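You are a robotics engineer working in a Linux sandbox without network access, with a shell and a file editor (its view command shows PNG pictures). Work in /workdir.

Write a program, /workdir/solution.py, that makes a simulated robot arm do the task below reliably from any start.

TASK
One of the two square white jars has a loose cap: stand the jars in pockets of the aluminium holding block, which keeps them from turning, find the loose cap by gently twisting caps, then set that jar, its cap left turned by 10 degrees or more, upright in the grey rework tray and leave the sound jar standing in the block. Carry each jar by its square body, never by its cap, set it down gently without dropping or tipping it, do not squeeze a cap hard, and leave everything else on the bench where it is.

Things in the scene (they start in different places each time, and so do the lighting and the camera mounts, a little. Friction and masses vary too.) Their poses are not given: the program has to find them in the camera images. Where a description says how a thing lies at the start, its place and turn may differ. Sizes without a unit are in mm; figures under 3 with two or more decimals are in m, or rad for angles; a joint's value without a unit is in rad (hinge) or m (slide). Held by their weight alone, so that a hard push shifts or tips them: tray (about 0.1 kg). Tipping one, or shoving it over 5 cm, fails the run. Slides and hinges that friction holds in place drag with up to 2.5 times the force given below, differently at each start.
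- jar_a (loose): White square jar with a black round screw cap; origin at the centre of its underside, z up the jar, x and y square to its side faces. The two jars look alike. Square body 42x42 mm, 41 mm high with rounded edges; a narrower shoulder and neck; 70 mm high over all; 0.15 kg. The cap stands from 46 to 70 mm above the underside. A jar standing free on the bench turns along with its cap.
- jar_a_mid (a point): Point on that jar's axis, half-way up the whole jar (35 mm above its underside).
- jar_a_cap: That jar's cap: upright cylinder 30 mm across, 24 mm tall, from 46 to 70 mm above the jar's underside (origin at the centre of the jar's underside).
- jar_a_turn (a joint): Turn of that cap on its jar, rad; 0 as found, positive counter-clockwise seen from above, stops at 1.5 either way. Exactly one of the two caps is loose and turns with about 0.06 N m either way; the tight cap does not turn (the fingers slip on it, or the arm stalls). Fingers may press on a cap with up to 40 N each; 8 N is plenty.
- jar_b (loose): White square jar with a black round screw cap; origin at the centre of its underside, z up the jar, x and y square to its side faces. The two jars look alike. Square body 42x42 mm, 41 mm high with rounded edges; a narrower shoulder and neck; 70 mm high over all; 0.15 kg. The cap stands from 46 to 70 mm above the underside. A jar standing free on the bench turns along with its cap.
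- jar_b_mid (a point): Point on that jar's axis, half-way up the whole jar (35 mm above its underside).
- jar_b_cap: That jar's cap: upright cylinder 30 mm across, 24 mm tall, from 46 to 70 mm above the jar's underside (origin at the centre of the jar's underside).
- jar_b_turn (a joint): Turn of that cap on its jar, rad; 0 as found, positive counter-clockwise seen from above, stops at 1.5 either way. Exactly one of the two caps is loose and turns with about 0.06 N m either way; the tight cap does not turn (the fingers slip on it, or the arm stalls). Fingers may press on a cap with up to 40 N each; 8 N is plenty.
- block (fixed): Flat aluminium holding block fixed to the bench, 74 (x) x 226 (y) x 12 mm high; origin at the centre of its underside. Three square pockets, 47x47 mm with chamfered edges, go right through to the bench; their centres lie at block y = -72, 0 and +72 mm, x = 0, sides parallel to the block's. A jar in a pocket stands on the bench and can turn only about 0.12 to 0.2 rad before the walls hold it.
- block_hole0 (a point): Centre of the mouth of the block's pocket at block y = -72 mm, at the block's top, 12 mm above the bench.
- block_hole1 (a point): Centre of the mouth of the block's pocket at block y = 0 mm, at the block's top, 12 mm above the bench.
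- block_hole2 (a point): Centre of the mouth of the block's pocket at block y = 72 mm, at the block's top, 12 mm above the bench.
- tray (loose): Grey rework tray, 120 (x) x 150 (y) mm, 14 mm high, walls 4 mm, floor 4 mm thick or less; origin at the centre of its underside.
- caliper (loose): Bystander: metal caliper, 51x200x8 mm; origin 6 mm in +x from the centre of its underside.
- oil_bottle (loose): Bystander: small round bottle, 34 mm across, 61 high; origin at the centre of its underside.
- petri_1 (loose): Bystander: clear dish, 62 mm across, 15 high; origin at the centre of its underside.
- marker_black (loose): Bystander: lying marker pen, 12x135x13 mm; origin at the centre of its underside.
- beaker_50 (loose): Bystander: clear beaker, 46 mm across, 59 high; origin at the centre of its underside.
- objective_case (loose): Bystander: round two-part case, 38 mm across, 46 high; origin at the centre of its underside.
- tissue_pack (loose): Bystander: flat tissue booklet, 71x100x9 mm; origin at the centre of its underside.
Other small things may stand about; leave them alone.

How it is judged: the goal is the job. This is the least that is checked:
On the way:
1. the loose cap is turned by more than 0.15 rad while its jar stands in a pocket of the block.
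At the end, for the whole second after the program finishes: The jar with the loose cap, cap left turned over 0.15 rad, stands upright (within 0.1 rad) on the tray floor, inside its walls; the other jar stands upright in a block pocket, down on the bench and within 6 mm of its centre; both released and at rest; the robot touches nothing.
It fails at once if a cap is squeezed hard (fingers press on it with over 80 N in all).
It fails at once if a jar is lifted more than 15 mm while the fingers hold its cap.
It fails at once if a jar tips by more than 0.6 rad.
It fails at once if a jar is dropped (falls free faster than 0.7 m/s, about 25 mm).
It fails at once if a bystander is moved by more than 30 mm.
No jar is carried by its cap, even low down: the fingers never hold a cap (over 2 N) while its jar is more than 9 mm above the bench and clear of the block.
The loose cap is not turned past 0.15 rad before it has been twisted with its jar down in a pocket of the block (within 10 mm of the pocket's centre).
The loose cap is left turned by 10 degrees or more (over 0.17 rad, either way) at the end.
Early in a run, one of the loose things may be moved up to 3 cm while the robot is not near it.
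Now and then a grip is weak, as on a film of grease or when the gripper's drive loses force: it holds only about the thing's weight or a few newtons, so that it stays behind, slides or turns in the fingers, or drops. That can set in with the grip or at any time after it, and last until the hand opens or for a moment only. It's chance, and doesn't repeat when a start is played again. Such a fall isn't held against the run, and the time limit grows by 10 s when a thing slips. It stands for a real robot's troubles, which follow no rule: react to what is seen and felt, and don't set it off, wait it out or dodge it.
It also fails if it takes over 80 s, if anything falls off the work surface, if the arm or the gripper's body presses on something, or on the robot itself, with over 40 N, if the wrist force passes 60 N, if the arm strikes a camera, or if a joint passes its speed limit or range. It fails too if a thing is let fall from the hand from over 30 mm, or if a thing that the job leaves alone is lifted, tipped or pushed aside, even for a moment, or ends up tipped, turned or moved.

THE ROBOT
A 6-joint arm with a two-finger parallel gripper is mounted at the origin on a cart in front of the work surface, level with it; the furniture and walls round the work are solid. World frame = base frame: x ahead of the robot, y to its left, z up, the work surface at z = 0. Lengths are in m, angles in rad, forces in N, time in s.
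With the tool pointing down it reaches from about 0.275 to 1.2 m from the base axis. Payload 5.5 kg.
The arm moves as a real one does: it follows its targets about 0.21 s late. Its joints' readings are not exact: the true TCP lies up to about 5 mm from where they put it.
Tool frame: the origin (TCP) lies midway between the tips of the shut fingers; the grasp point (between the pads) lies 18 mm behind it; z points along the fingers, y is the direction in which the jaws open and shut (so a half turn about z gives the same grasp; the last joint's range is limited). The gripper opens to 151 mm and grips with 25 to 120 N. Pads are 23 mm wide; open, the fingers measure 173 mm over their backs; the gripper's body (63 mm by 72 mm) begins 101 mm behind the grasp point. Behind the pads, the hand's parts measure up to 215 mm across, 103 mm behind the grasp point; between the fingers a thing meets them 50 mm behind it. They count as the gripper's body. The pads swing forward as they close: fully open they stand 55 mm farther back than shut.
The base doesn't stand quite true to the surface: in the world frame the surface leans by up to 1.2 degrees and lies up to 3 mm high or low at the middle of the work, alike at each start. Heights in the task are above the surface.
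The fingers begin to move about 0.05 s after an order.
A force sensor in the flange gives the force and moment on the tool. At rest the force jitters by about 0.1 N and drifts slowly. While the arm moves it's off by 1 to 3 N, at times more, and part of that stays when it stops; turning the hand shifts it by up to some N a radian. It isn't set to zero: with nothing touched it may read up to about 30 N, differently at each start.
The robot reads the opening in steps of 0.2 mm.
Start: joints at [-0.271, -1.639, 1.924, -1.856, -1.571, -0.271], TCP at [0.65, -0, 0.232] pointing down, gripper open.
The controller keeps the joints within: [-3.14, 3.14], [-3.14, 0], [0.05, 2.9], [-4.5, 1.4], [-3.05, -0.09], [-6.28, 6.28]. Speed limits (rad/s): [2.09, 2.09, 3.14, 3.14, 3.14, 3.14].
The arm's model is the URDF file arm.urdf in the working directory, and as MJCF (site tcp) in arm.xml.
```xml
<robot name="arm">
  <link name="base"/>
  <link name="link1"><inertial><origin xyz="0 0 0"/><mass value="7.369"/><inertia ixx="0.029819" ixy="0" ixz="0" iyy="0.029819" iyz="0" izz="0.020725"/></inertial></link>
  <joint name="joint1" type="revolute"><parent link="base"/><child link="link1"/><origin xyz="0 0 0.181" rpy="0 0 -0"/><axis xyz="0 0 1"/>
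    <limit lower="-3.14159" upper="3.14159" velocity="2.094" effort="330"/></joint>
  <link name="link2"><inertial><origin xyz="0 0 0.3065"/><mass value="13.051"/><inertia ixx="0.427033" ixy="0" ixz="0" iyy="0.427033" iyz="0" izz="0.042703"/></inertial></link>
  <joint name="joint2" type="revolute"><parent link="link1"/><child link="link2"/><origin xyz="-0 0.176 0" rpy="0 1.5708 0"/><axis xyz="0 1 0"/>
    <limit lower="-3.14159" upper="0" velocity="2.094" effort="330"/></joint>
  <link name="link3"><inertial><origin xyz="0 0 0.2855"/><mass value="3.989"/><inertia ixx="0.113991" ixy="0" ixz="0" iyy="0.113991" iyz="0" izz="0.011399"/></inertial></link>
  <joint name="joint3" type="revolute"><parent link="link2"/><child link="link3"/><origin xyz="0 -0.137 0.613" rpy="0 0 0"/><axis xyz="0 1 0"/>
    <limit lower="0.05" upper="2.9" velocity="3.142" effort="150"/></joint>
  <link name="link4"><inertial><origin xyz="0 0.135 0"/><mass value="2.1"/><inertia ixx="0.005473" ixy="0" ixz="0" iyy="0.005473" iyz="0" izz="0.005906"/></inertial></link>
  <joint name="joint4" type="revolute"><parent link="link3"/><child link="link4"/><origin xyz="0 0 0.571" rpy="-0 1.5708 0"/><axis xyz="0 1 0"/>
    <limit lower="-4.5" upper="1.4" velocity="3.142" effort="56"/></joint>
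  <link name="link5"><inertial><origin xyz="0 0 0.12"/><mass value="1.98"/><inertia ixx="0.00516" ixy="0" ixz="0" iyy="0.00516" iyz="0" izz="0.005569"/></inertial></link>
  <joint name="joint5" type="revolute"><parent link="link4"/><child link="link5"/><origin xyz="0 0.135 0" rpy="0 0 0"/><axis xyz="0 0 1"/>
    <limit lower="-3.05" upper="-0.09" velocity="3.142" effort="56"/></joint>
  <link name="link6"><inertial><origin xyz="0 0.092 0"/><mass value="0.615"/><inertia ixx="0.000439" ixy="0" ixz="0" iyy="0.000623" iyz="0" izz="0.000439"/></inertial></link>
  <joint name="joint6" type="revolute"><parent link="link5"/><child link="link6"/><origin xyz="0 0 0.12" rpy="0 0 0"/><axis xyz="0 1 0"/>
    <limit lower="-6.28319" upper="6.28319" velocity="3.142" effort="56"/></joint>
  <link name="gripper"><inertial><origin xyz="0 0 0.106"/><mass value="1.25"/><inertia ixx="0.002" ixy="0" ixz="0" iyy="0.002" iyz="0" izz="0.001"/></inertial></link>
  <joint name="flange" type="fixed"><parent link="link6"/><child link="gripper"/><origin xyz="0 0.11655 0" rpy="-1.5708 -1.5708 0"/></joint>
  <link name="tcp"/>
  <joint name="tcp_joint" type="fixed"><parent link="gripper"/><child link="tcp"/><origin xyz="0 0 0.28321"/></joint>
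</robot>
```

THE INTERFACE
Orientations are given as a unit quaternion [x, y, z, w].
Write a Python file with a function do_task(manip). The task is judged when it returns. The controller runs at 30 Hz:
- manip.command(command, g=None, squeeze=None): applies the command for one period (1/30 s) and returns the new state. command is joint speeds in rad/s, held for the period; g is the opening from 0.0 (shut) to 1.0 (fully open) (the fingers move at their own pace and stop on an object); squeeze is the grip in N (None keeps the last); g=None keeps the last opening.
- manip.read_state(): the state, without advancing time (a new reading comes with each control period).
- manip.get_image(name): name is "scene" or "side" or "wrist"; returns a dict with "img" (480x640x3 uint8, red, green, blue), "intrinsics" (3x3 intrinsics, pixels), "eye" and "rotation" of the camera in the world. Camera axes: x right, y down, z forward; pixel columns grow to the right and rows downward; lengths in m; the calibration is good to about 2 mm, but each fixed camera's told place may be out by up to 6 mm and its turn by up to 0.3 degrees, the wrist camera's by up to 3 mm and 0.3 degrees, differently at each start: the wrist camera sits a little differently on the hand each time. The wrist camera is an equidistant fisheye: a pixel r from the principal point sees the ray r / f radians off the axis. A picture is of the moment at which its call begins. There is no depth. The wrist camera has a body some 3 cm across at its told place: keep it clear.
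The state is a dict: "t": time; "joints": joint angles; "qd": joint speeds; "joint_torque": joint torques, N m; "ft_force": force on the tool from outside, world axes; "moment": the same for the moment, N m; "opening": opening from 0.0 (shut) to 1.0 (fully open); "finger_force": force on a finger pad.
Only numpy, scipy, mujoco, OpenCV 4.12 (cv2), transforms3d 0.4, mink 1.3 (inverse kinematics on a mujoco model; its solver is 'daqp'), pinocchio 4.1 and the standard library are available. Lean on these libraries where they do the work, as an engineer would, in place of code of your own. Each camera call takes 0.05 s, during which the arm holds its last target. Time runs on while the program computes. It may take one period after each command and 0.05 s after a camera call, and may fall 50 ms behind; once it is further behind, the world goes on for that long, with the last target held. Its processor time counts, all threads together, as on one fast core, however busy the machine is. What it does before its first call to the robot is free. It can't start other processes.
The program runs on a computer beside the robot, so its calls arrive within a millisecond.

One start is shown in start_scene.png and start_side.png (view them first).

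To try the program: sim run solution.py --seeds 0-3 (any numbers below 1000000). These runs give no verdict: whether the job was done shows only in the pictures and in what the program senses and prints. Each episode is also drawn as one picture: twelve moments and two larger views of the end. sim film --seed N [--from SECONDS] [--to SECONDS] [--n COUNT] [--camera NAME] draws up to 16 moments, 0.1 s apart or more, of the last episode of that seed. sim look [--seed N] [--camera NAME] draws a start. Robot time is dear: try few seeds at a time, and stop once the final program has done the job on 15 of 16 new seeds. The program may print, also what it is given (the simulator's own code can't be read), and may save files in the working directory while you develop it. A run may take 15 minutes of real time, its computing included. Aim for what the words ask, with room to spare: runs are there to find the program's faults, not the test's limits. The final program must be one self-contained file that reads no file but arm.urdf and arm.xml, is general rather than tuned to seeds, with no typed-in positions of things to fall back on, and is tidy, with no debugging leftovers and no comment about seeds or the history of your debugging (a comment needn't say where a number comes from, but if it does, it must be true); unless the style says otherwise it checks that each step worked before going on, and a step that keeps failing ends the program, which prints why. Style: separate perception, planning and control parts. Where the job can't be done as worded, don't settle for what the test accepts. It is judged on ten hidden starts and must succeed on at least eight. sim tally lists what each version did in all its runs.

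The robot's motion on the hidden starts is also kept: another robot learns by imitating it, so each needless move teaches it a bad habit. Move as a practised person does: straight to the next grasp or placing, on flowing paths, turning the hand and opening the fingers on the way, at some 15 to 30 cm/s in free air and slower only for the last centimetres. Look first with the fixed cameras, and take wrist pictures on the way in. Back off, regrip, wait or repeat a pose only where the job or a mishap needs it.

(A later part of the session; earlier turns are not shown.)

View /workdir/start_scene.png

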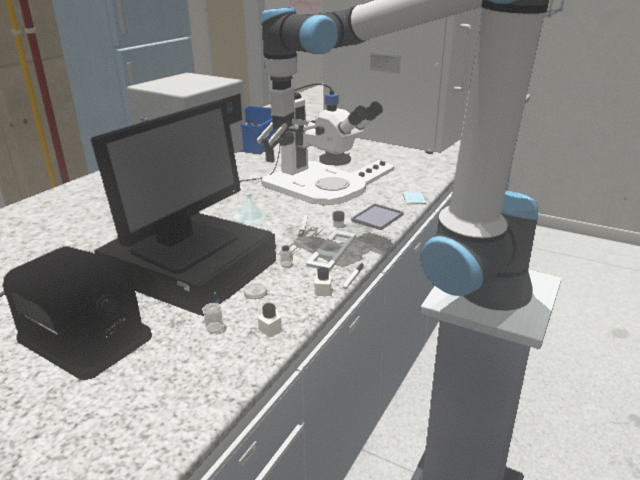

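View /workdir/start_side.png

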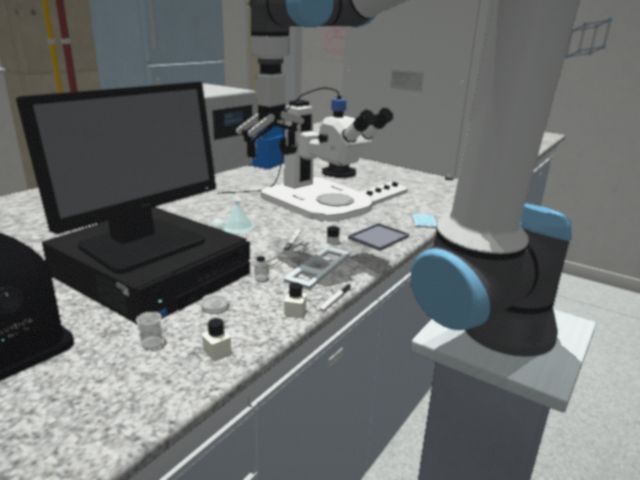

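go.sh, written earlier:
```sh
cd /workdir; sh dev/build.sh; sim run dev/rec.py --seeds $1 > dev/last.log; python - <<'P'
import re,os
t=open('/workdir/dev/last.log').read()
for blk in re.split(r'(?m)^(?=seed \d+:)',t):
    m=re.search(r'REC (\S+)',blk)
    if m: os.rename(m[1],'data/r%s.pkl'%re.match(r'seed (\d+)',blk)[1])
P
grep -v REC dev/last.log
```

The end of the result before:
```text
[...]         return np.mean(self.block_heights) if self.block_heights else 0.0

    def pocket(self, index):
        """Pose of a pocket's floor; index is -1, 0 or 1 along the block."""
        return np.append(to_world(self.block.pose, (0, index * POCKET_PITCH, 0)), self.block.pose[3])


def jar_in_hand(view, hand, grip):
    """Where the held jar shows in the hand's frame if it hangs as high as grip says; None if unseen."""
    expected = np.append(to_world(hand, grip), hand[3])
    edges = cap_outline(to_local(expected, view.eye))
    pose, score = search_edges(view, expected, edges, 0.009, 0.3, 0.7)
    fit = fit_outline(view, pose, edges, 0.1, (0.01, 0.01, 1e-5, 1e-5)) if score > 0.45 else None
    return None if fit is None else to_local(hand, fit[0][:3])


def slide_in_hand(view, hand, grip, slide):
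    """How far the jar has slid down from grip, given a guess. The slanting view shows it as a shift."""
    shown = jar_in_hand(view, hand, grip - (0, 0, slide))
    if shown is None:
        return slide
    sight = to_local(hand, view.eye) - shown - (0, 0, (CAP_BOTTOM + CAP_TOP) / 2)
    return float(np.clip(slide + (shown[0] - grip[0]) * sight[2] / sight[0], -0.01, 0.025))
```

View /workdir/pics/a.png

View /workdir/pics/b.png

```bash
cd /workdir; cat dev/dbg.py | tail -30; ls data pics | head -100; cat dev/go.sh; sim look --help
```

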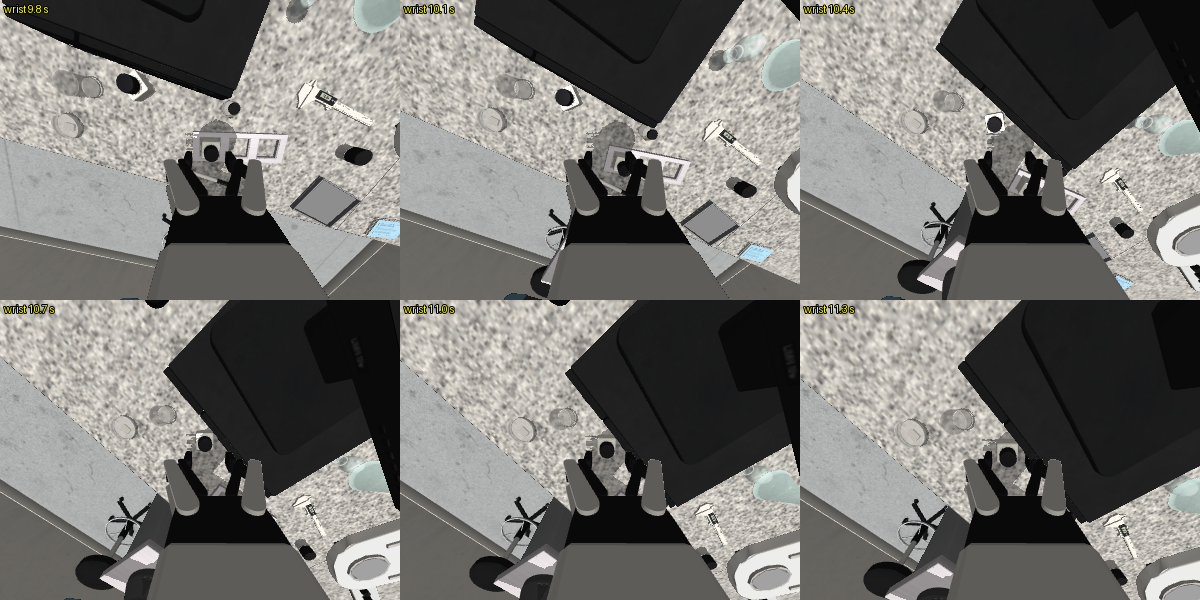

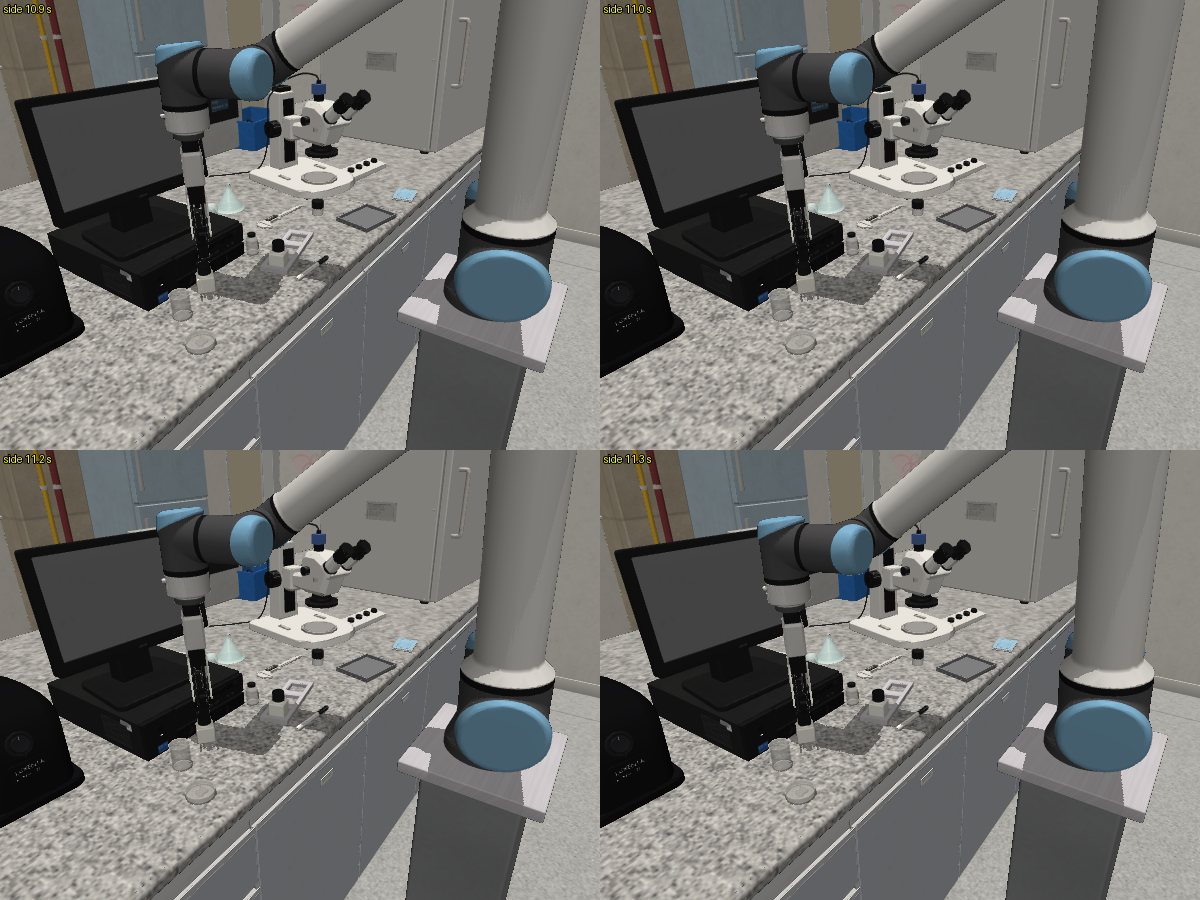

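```text
            loaded[1] = arm.torques[-1]
        arm.halt()
        self.release()
        self.wait(2 * PERIOD)
        # The sensor's offset shifts as the hand turns; the drop on letting go is free of it.
        press, torque = loaded - arm.load()
        print(f"{arm.time:.1f} s, cap twisted by {turn:.2f} rad: {torque:.3f} N m, press {press:.1f} N")
        if torque > TIGHT_TORQUE:
            return False
        if press < LEAST_PRESS or torque < LEAST_TORQUE or turn < 0.75 * TWIST:
            raise Mishap(f"the twist was unclear ({turn:.2f} rad, {press:.1f} N, {torque:.3f} N m)")
        return True


def do_task(manip):
    try:
        Job(manip).run()
        print("Done: the jar with the loose cap stands in the tray.")
    except TaskError as error:
        print("Stopped:", error)
_rr=Job.reach_round
def rr(self,jar,aim,h):
    np.set_printoptions(precision=3,suppress=True,linewidth=200)
    print(self.arm.time,'jar',jar.pose,jar.yaw,'goal',self.path.goal,'byst',self.scene.bystanders)
    ob=self.scene.obstacles(jar); F=self.scene.furniture
    print([(round(y,2),round(finger_clearance(jar.pose,y,ob)*1000),round(finger_clearance(jar.pose,y,ob[-len(F):])*1000)) for y in wrap(jar.yaw,QUARTER)+QUARTER*np.array([-1,0,1])])
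    print([(round(y,2),round(F[abs(F[:,1]-y)<.005,0].min(),3)) for y in np.arange(.18,.47,.02) if (abs(F[:,1]-y)<.005).any()])
    if jar.pose[0]>.5 and self.arm.time>5: raise TaskError('dbg')
    _rr(self,jar,aim,h)
Job.reach_round=rr
data:
f1.pkl
f13.pkl
f3.pkl
f4.pkl
f7.pkl
f9.pkl
p2_10.pkl
p2_15.pkl
p2_18.pkl
p2_2.pkl
probe.pkl
r0.pkl
r1.pkl
r10.pkl
r1005.pkl
r1006.pkl
r11.pkl
r12.pkl
r13.pkl
r14.pkl
r15.pkl
r16.pkl
r17.pkl
r18.pkl
r19.pkl
r2.pkl
r20.pkl
r21.pkl
r22.pkl
r23.pkl
r3.pkl
r4.pkl
r5.pkl
r6.pkl
r7.pkl
r8.pkl
r9.pkl
s00.pkl
s01.pkl
s02.pkl
s03.pkl
s04.pkl
s05.pkl
s06.pkl
s07.pkl
s08.pkl
s09.pkl
s10.pkl
s11.pkl
s12.pkl
s13.pkl
s14.pkl
s15.pkl
s16.pkl
s17.pkl
s18.pkl
s19.pkl
s20.pkl
s21.pkl
s22.pkl
s23.pkl

pics:
a.png
b.png
film_27_0.png
film_31_10.png
film_31_15.png
film_31_18.png
film_31_2.png
film_33_0.png
film_33_2.png
film_37_10.png
film_37_11.png
film_37_15.png
film_37_18.png
film_45_1.png
film_45_3.png
film_45_4.png
film_45_5.png
film_45_6.png
film_45_7.png
film_45_8.png
film_45_9.png
film_53_1.png
film_53_12.png
film_53_13.png
film_53_14.png
film_53_16.png
film_53_17.png
film_53_19.png
film_53_8.png
film_57_20.png
film_57_21.png
film_57_22.png
film_57_23.png
film_59_1.png
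film_59_4.png
film_61_13.png
cd /workdir; sh dev/build.sh; sim run dev/rec.py --seeds $1 > dev/last.log; python - <<'P'
import re,os
t=open('/workdir/dev/last.log').read()
for blk in re.split(r'(?m)^(?=seed \d+:)',t):
    m=re.search(r'REC (\S+)',blk)
    if m: os.rename(m[1],'data/r%s.pkl'%re.match(r'seed (\d+)',blk)[1])
P
grep -v REC dev/last.log
usage: sim look [-h] [--seed SEED] [--camera CAMERA]

options:
  -h, --help       show this help message and exit
  --seed SEED
  --camera CAMERA
```

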